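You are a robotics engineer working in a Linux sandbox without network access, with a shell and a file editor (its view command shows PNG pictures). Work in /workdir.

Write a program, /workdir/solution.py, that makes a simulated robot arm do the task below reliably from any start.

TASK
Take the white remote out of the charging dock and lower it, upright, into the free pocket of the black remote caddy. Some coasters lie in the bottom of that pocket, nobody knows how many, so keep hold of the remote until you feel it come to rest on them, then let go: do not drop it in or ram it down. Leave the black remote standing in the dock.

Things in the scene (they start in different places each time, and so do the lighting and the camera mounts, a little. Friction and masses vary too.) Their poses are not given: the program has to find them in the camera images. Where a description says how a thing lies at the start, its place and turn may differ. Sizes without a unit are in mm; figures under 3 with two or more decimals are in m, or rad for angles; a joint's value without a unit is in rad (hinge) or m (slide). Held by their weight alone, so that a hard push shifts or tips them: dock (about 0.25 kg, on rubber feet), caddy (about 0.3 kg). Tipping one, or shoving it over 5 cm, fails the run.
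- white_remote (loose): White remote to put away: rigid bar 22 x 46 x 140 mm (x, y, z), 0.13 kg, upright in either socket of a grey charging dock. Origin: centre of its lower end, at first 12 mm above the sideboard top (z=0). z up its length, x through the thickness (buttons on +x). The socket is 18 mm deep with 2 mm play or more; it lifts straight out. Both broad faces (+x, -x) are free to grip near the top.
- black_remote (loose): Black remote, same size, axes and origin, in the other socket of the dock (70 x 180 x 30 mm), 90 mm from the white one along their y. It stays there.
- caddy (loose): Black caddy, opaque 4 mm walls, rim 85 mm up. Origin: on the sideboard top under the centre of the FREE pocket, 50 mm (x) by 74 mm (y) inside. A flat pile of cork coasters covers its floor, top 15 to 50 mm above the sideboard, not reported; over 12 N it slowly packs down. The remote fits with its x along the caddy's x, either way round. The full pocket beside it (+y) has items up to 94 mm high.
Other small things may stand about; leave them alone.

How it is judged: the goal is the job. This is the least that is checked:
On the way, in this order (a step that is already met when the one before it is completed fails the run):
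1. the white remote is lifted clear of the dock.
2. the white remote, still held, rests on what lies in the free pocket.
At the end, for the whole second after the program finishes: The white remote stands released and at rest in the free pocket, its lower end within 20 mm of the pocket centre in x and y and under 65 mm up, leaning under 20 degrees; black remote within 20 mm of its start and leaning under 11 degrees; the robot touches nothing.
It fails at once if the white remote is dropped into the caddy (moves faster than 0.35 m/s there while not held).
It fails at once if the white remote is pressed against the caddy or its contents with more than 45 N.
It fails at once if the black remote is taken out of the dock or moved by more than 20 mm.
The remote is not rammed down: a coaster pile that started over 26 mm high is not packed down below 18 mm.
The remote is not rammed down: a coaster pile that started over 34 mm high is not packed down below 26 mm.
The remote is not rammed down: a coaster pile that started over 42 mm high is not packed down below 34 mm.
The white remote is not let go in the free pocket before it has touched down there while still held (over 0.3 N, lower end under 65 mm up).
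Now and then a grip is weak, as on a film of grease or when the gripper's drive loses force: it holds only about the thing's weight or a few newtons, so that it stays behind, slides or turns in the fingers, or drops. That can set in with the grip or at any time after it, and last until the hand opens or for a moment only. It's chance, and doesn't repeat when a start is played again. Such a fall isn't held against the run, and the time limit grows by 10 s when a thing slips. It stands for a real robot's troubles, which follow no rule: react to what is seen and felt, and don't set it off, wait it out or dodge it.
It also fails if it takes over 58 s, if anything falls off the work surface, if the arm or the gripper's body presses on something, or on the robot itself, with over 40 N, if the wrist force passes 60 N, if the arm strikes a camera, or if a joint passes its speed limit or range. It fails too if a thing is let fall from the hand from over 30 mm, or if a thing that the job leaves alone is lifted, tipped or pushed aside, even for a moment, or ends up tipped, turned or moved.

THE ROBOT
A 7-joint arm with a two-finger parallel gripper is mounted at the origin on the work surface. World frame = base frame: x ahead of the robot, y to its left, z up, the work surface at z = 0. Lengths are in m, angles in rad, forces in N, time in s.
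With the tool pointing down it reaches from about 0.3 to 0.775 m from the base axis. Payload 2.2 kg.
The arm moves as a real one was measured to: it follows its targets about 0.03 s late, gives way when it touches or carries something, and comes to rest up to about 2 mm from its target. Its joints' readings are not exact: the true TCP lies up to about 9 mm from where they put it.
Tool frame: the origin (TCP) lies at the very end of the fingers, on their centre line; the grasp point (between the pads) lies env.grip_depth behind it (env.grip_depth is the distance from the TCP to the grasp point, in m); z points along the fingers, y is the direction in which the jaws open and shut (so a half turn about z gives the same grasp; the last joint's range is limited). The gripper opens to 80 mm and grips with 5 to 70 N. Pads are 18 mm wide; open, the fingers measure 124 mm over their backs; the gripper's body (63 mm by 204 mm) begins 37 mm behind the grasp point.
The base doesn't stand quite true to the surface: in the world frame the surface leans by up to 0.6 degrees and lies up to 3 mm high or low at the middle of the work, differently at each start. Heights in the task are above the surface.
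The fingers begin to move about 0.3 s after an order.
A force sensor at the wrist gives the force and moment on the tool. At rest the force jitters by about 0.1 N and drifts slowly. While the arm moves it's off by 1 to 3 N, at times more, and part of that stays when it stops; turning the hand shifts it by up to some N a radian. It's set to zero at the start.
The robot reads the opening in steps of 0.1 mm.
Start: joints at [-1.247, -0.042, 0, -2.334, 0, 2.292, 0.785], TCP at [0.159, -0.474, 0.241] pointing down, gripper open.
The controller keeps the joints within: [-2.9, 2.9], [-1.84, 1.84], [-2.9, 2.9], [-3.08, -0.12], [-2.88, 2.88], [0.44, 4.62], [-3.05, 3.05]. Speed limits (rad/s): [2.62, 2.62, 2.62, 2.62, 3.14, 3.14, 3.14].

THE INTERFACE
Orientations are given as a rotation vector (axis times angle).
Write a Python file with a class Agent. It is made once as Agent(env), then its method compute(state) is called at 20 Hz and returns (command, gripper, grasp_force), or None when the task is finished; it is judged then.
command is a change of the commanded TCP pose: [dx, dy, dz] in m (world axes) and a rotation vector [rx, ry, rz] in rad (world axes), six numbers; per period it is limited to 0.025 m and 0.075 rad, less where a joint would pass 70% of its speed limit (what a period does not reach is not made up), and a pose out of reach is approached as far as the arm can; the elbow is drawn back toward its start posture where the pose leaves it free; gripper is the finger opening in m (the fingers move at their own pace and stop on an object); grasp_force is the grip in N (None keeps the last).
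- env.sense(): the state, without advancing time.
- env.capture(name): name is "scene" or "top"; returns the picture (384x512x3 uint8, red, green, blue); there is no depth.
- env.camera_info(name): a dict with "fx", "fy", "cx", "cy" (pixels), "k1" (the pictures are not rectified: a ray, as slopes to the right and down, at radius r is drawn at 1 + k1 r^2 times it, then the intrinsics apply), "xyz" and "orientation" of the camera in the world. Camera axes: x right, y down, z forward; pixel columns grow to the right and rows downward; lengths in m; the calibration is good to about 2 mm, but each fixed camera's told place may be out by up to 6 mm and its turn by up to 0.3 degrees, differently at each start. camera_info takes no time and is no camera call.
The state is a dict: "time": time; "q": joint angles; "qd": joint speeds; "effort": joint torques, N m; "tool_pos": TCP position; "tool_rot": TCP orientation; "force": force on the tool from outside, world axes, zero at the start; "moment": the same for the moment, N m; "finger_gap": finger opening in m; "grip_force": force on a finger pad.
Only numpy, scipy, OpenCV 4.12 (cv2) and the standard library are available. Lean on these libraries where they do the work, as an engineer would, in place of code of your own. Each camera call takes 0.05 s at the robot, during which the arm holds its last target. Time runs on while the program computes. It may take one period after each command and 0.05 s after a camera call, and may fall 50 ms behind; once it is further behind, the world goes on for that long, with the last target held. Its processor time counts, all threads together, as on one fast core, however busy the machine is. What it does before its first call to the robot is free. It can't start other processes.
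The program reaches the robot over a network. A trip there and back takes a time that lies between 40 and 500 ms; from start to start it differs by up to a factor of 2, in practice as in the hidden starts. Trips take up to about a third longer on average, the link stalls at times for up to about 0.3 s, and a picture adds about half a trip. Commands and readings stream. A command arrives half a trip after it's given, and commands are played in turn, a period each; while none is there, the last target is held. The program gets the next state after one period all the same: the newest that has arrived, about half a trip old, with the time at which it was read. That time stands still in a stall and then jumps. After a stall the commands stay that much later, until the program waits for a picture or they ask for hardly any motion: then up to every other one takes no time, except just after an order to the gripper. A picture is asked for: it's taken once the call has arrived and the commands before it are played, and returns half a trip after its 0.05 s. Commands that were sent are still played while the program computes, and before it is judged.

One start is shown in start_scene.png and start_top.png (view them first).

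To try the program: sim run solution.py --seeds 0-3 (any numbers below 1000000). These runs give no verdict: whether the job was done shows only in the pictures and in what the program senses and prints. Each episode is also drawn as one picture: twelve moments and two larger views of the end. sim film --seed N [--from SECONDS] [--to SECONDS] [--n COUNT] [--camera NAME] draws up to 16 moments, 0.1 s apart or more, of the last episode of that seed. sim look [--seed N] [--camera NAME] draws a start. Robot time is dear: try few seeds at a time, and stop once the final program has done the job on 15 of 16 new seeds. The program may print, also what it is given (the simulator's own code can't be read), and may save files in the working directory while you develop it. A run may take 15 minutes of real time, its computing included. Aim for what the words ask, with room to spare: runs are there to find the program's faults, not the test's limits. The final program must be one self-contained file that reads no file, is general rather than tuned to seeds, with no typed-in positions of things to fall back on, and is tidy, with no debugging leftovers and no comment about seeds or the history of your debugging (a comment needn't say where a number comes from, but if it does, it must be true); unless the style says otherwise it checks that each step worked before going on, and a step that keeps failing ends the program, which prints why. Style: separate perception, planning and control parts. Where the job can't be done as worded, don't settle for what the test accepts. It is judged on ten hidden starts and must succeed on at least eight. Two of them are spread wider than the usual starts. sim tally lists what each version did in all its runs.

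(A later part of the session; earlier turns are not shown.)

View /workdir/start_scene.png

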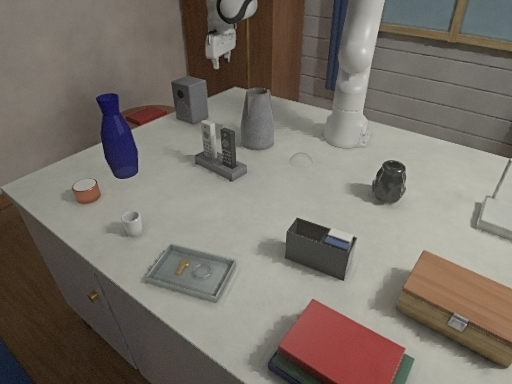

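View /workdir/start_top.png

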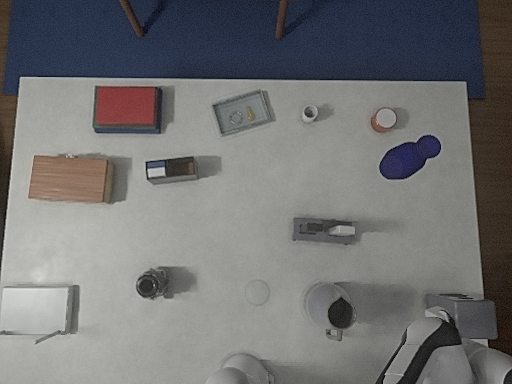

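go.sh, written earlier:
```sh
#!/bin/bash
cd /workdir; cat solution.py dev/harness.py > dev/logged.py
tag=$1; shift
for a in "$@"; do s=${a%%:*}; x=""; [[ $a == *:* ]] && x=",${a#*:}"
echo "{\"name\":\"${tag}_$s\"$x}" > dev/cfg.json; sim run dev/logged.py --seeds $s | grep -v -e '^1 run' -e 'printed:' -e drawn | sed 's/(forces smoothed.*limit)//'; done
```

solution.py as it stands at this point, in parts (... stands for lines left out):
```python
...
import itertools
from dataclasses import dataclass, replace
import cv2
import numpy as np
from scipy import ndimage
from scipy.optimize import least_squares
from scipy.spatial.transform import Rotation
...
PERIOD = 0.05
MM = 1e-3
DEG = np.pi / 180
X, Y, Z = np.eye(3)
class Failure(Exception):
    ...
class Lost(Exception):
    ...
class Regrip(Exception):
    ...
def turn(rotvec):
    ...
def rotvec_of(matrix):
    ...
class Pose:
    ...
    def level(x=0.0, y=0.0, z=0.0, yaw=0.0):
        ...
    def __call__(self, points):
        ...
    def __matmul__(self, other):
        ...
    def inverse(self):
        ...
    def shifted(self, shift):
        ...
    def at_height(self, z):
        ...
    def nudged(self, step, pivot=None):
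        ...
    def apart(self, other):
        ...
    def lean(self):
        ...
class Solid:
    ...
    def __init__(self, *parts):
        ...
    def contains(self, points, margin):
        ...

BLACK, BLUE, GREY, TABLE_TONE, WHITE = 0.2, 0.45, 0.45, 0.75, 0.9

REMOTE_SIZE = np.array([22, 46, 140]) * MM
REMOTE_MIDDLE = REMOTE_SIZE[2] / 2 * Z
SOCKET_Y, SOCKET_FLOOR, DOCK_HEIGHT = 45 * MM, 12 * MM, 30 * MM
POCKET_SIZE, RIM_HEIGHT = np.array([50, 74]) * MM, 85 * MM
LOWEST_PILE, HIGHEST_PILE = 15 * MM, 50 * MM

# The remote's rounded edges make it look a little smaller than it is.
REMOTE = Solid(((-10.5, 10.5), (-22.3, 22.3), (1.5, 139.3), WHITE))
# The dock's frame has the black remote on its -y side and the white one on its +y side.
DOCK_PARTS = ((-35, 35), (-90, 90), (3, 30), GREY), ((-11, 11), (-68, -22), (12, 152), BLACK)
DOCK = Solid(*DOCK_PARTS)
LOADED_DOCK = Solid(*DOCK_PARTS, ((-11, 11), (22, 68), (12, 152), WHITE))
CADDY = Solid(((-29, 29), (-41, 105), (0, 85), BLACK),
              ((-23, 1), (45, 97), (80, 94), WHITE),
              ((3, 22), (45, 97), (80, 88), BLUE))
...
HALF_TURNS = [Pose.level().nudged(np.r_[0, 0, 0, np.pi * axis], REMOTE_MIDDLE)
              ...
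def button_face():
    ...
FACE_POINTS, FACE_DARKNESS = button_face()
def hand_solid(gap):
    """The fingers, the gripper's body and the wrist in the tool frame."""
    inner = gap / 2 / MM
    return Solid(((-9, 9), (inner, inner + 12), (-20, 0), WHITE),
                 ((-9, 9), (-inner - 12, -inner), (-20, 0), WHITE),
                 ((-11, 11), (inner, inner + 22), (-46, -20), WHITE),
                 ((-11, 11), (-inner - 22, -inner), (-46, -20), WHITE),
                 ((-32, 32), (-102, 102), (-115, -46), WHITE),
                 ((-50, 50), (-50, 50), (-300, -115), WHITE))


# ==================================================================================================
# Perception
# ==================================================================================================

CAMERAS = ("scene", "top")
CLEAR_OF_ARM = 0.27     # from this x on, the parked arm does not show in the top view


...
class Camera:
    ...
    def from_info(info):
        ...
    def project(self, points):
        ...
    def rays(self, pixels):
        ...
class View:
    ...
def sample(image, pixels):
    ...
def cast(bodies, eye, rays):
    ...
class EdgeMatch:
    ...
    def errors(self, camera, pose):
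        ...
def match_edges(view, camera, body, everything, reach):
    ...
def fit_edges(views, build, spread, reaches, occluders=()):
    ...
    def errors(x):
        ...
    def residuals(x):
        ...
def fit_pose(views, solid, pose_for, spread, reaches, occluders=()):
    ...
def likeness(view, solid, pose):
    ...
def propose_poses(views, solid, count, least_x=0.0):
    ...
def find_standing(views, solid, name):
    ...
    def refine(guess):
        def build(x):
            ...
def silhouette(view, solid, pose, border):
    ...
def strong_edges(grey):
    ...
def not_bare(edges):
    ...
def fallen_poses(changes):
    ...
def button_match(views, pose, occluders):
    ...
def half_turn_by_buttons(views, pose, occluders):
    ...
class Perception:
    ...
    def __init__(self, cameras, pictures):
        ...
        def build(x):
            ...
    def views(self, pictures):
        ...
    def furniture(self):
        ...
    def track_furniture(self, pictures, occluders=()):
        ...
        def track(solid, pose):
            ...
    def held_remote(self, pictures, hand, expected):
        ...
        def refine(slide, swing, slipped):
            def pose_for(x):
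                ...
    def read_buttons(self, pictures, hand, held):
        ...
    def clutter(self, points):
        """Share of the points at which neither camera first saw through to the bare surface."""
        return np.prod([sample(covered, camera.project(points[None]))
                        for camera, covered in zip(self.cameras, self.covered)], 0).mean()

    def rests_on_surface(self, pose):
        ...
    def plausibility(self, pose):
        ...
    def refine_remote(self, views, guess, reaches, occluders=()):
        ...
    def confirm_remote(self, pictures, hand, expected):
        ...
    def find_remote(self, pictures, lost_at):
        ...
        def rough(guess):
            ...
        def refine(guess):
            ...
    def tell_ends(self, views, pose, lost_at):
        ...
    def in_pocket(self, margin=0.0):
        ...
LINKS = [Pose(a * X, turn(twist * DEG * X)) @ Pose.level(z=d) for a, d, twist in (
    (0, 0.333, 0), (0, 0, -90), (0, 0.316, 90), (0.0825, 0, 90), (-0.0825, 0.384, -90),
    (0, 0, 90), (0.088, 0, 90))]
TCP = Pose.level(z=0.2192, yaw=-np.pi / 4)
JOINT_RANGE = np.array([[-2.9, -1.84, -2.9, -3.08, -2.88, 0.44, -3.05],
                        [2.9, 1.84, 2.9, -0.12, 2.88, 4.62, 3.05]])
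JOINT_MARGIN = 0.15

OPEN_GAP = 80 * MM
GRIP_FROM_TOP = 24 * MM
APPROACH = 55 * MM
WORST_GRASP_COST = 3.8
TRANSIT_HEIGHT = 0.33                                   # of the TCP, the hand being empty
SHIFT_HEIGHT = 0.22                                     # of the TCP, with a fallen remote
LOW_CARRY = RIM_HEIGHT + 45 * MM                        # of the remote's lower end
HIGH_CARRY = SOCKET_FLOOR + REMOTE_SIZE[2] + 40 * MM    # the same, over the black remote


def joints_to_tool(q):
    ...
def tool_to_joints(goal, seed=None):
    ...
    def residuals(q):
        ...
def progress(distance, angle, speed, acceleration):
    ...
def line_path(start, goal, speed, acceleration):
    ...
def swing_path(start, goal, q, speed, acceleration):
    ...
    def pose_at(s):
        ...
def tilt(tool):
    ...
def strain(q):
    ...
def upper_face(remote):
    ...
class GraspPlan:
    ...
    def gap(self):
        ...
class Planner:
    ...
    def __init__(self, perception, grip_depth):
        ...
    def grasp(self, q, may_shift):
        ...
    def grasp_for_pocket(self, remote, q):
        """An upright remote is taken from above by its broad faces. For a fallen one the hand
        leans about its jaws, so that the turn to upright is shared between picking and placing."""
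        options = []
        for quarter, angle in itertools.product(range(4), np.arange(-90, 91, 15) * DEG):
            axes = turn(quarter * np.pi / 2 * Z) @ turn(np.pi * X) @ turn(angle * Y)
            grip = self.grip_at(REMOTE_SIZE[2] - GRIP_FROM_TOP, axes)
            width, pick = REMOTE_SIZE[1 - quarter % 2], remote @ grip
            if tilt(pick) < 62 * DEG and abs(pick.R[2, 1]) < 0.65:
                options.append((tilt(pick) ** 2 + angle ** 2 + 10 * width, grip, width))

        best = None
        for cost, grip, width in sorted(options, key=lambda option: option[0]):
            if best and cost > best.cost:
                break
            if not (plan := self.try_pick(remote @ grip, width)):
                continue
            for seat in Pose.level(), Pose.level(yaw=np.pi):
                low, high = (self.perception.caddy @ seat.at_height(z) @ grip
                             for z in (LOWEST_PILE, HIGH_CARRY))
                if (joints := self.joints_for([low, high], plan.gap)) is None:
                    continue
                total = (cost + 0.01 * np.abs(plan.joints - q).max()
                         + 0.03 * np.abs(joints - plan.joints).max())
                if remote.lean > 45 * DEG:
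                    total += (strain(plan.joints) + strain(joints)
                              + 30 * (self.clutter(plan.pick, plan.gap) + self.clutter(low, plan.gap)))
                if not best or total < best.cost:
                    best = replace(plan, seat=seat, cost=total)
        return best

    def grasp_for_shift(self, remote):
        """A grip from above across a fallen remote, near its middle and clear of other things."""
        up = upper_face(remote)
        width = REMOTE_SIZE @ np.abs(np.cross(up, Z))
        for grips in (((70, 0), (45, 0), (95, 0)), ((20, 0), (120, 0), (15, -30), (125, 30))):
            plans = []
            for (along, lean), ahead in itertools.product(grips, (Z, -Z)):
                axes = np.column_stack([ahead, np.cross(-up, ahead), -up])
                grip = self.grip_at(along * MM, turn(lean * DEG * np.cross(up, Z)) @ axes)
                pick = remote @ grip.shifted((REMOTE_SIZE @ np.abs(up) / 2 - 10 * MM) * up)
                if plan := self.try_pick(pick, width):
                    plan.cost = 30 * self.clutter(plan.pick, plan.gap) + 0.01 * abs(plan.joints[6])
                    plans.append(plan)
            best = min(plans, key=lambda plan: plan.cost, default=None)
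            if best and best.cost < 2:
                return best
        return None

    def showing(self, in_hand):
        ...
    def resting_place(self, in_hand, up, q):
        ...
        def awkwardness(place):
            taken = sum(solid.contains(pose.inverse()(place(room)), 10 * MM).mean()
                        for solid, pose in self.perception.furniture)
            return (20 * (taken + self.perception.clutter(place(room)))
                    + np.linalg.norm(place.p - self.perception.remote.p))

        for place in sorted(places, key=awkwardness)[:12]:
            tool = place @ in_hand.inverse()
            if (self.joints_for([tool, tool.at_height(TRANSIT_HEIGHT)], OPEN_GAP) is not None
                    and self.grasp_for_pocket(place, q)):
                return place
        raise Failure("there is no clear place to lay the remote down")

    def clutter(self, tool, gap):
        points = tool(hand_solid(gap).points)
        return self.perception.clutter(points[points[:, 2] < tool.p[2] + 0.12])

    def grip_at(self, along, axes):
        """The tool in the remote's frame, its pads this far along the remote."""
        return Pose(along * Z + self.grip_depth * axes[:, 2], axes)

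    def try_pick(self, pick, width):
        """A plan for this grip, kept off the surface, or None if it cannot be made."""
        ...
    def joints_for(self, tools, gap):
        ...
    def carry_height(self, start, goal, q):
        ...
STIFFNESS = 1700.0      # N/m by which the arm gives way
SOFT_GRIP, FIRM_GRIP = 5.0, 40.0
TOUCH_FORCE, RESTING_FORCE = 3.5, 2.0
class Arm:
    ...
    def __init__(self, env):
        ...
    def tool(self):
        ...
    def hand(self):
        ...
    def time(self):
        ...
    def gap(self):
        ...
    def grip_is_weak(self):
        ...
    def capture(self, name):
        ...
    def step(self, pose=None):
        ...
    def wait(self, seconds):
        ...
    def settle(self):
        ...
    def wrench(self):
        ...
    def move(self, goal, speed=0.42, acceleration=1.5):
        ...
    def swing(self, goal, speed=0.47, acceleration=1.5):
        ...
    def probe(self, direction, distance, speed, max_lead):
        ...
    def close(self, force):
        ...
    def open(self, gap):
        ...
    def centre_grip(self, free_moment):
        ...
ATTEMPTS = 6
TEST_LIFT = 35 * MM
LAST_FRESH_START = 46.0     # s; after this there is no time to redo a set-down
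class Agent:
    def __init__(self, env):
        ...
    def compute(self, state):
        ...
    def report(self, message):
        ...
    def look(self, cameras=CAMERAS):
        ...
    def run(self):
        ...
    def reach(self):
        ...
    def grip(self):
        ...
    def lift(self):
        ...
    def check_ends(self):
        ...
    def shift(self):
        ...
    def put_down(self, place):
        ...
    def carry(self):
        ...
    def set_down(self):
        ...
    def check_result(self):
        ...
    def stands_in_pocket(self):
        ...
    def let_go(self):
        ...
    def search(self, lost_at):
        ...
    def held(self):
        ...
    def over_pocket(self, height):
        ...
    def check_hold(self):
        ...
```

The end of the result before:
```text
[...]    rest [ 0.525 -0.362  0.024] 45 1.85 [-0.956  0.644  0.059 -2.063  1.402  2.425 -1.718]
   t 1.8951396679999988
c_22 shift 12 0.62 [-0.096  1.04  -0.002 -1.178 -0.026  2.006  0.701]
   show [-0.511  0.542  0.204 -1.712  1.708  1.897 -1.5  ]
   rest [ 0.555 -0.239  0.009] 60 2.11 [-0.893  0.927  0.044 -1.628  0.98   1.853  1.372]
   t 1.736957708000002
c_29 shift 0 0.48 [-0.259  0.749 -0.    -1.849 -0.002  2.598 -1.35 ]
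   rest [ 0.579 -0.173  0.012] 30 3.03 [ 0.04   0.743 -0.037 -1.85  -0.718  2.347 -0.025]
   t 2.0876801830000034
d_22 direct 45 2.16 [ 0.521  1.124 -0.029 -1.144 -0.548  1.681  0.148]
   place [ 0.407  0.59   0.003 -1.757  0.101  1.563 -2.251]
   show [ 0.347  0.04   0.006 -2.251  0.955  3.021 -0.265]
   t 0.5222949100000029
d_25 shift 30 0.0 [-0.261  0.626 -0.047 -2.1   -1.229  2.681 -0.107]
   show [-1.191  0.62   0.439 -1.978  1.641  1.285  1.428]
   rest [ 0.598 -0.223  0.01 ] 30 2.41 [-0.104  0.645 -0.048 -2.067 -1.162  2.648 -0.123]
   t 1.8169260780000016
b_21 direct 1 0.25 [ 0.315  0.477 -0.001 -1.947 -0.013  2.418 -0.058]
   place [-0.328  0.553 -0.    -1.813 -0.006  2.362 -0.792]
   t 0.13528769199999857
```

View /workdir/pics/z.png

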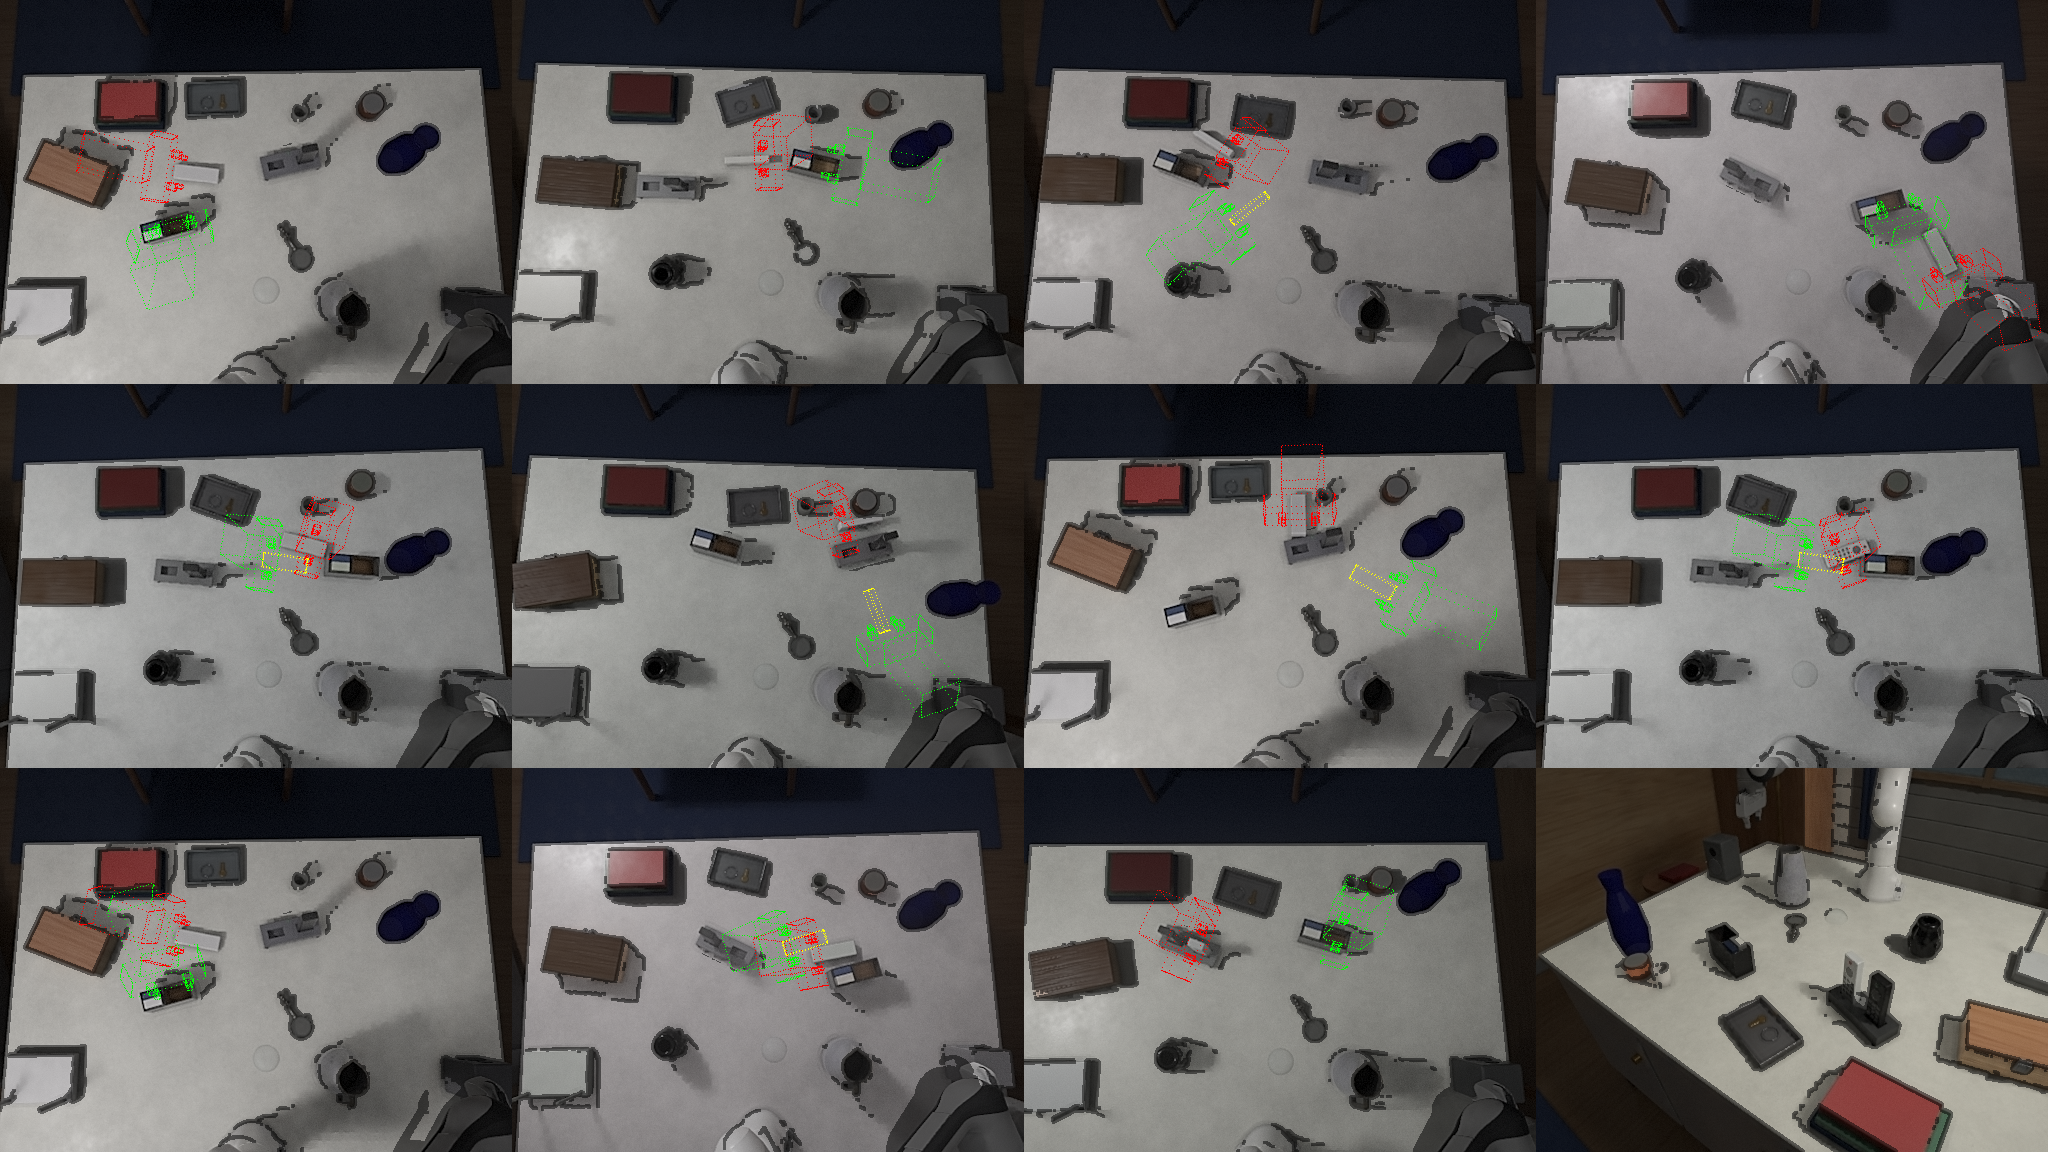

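```bash
cd /workdir; python3 - <<'E'
p='solution.py'; s=open(p).read()
def rep(a,b):
    global s
    assert s.count(a)==1,(s.count(a),a); s=s.replace(a,b)
def between(a,b,new):
    global s
    i=s.index(a); j=s.index(b,i); s=s[:i]+new+s[j:]
between("    def clutter(self, tool","    def grip_at",'''    def clutter(self, tool):
        """A cost for other things that may stand in the hand's way; none stands as high as transit."""
        points = tool(HAND_ROOM)
        return 0.05 * self.perception.clutter(points[points[:, 2] < TALLEST_THING]).sum()

''')
rep("A cost for other things that may stand in the hand's way; none stands as high as transit.","A cost for other things that may stand in the hand's way.")
rep('''total += (strain(plan.joints) + strain(joints)
                              + 30 * (self.clutter(plan.pick, plan.gap) + self.clutter(low, plan.gap)))
''','''total += strain(plan.joints) + strain(joints)
                    total += self.clutter(plan.pick) + self.clutter(low)
''')
rep("30 * self.clutter(plan.pick, plan.gap) + 0.01","self.clutter(plan.pick) + 0.01")
rep("if best and best.cost < 2:","if best and best.cost < 3:")
rep("self.perception.clutter(place(room)))","self.perception.clutter(place(room)).mean())")
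rep('''        """Share of the points at which neither camera first saw through to the bare surface."""''','''        """1 for each point at which neither camera first saw through to the bare surface."""''')
rep("self.covered)], 0).mean()","self.covered)], 0)")
rep("TRANSIT_HEIGHT = 0.33  ","TALLEST_THING = 0.27\nTRANSIT_HEIGHT = 0.33  ")
rep('''(-300, -115), WHITE))
''','''(-300, -115), WHITE))


def hand_room():
    """Evenly spaced points that fill the open hand and a margin around it."""
    grid = np.mgrid[-60:61:15, -120:121:15, -300:1:15].reshape(3, -1).T * MM
    return grid[hand_solid(OPEN_GAP).contains(grid, 12 * MM)]


HAND_ROOM = hand_room()
''')
rep("OPEN_GAP = 80 * MM\n","")
rep("LOWEST_PILE, HIGHEST_PILE = 15 * MM, 50 * MM\n","LOWEST_PILE, HIGHEST_PILE = 15 * MM, 50 * MM\nOPEN_GAP = 80 * MM\n")
open(p,'w').write(s)
E
OMP_NUM_THREADS=1 python3 dev/t13.py b_22 b_23 b_24 b_25 b_29 b_31 c_22 c_29 d_22 d_25 b_21 | cut -c1-70; dev/go.sh e '22:"drop":2.9' '23:"drop":3.2' '29:"drop":3.2' '25:"drop":3.0'
```

```text
b_22 shift 0 0.32 [ 0.241  0.715  0.    -1.92   0.001  2.637 -0.424]
   show [ 0.155  0.473 -0.001 -2.326 -0.348  4.39   0.9  ]
   rest [ 0.511 -0.214  0.009] 60 2.19 [-0.915  0.827  0.04  -1.823  0
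   t 2.13487249
b_23 direct 15 2.84 [-0.074  0.735  0.027 -1.828  0.407  2.491 -1.228]
   place [ 0.266  0.832 -0.341 -1.662 -1.04   1.786  0.05 ]
   t 0.3866774389999996
b_24 shift 30 0.97 [ 0.123  0.78   0.12  -1.788  0.965  2.777 -0.936]
   rest [0.537 0.033 0.022] 15 2.5 [ 0.265  0.456 -0.05  -2.406 -0.935
   t 1.7152803999999993
b_25 shift 0 0.01 [-0.939  0.668 -0.    -2.013 -0.005  2.68  -0.567]
   show [-1.442  0.65   0.126 -1.528  1.128  1.107  1.671]
   rest [ 0.453 -0.184  0.01 ] 45 1.91 [ 0.042  0.457 -0.021 -2.474 -1
   t 1.7861945769999998
b_29 shift 0 2.58 [-0.287  0.827  0.    -1.693  0.003  2.521 -0.784]
   show [-0.805  0.427  0.292 -1.901  1.602  1.779  1.6  ]
   rest [ 0.579 -0.173  0.012] 0 3.85 [-0.098  0.685 -0.    -1.978  0.
   t 1.7867375170000006
b_31 shift 30 2.41 [-0.284  1.053 -0.049 -1.263 -0.688  2.475 -0.802]
   show [-0.302  0.564 -0.092 -1.729  0.314  3.343  0.57 ]
   rest [ 0.525 -0.362  0.024] 15 2.89 [-0.813  0.604  0.046 -2.114  0
   t 2.066878025000001
c_22 shift 12 0.91 [-0.096  1.04  -0.002 -1.178 -0.026  2.006  0.701]
   show [-0.511  0.542  0.204 -1.712  1.708  1.897 -1.5  ]
   rest [ 0.555 -0.239  0.009] 60 2.14 [-0.907  0.927  0.061 -1.629  0
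   t 1.343752036999998
c_29 shift 0 0.18 [-0.259  0.749 -0.    -1.849 -0.002  2.598 -1.35 ]
   rest [ 0.579 -0.173  0.012] 0 3.94 [-0.098  0.685 -0.    -1.978  0.
   t 1.7711005909999997
d_22 shift 0 0.16 [ 0.307  0.771 -0.    -1.806 -0.001  2.578 -0.275]
   show [ 0.14   0.485 -0.001 -2.302 -0.373  4.381  0.913]
   rest [ 0.511 -0.214  0.009] 60 2.18 [-0.915  0.827  0.04  -1.823  0
   t 1.9430984160000015
d_25 shift 30 0.0 [-0.261  0.626 -0.047 -2.1   -1.229  2.681 -0.107]
   show [-1.191  0.62   0.439 -1.978  1.641  1.285  1.428]
   rest [ 0.598 -0.223  0.01 ] 45 1.93 [-0.021  0.673 -0.041 -2.047 -1
   t 1.1222435610000048
b_21 direct 1 0.25 [ 0.315  0.477 -0.001 -1.947 -0.013  2.418 -0.058]
   place [-0.328  0.553 -0.    -1.813 -0.006  2.362 -0.792]
   t 0.12702432900000105
seed 22: stopped at 58.00 s: out of time (58.0 s, 4.58 s of it while the program computed)
  peaks : {'wrist_N': 7.33, 'joint_speed': 0.45}
      9.7 s  remote gripped
             held [-2.8  1.7  1.6] [-0.1  0.   0. ]
     12.9 s  the remote slipped out of the fingers; looking for it
     17.7 s  remote found at [ 0.617 -0.003  0.011], leaning 90 degrees
     27.5 s  remote gripped
             held [-11.8  -0.2   0.5] [ 0.1  0.  -0. ]
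     39.3 s  the remote is laid in a clear place; gripping it again
     49.0 s  remote gripped
             held [2.  4.7 3.1] [ 0.3 -0.1  0. ]
             held [ 0.   0.3 -0.5] [0.1 0.  0. ]
seed 23: ran (44.88 s, 3.33 s of it while the program computed)
  peaks : {'wrist_N': 10.39, 'joint_speed': 0.41}
     10.5 s  remote gripped
             held [-0.4 -0.5  0.2] [0.1 0.  0. ]
     14.3 s  the remote slipped out of the fingers; looking for it
     19.3 s  remote found at [0.591 0.159 0.011], leaning 90 degrees
     28.6 s  remote gripped
             held [ 12.9   9.5 -12.3] [ 0.   0.1 -0. ]
             held [ 0.8  2.6 -2.3] [-0. -0. -0.]
     41.2 s  remote rests on the coasters, 37 mm up
     43.6 s  done: the remote stands (-1, 1) mm from the pocket's centre and leans 0 degrees
seed 29: stopped at 58.00 s: out of time (58.0 s, 5.47 s of it while the program computed)
  peaks : {'wrist_N': 16.34, 'joint_speed': 0.43}
      9.8 s  remote gripped
             held [ 0.1 -0.3 -0.3] [ 0.1  0.  -0. ]
     13.4 s  the remote slipped out of the fingers; looking for it
     18.0 s  remote found at [0.646 0.034 0.011], leaning 90 degrees
     28.2 s  remote gripped
             held [-10.    7.   -4.3] [-0.1 -0.2  0. ]
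     40.5 s  the remote is laid in a clear place; gripping it again
     48.0 s  remote gripped
             held [ -3.7  -5.3 -11.3] [-0. -0. -0.]
             held [-2.7 -3.9 -2.8] [ 0.   0.  -0.1]
seed 25: ran (31.07 s, 1.53 s of it while the program computed)
  peaks : {'wrist_N': 4.89, 'joint_speed': 0.41}
      9.9 s  the fingers hold the remote with only 5 N; gripping it again
     16.2 s  remote gripped
             held [0.8 0.4 0.5] [-0.  -0.1 -0.1]
             held [ 6.6 -6.7  2.5] [-0.1 -0.1 -0. ]
             held [ 0.3 -0.4 -0. ] [ 0.  0. -0.]
     27.2 s  remote rests on the coasters, 45 mm up
     29.7 s  done: the remote stands (0, 1) mm from the pocket's centre and leans 0 degrees
```

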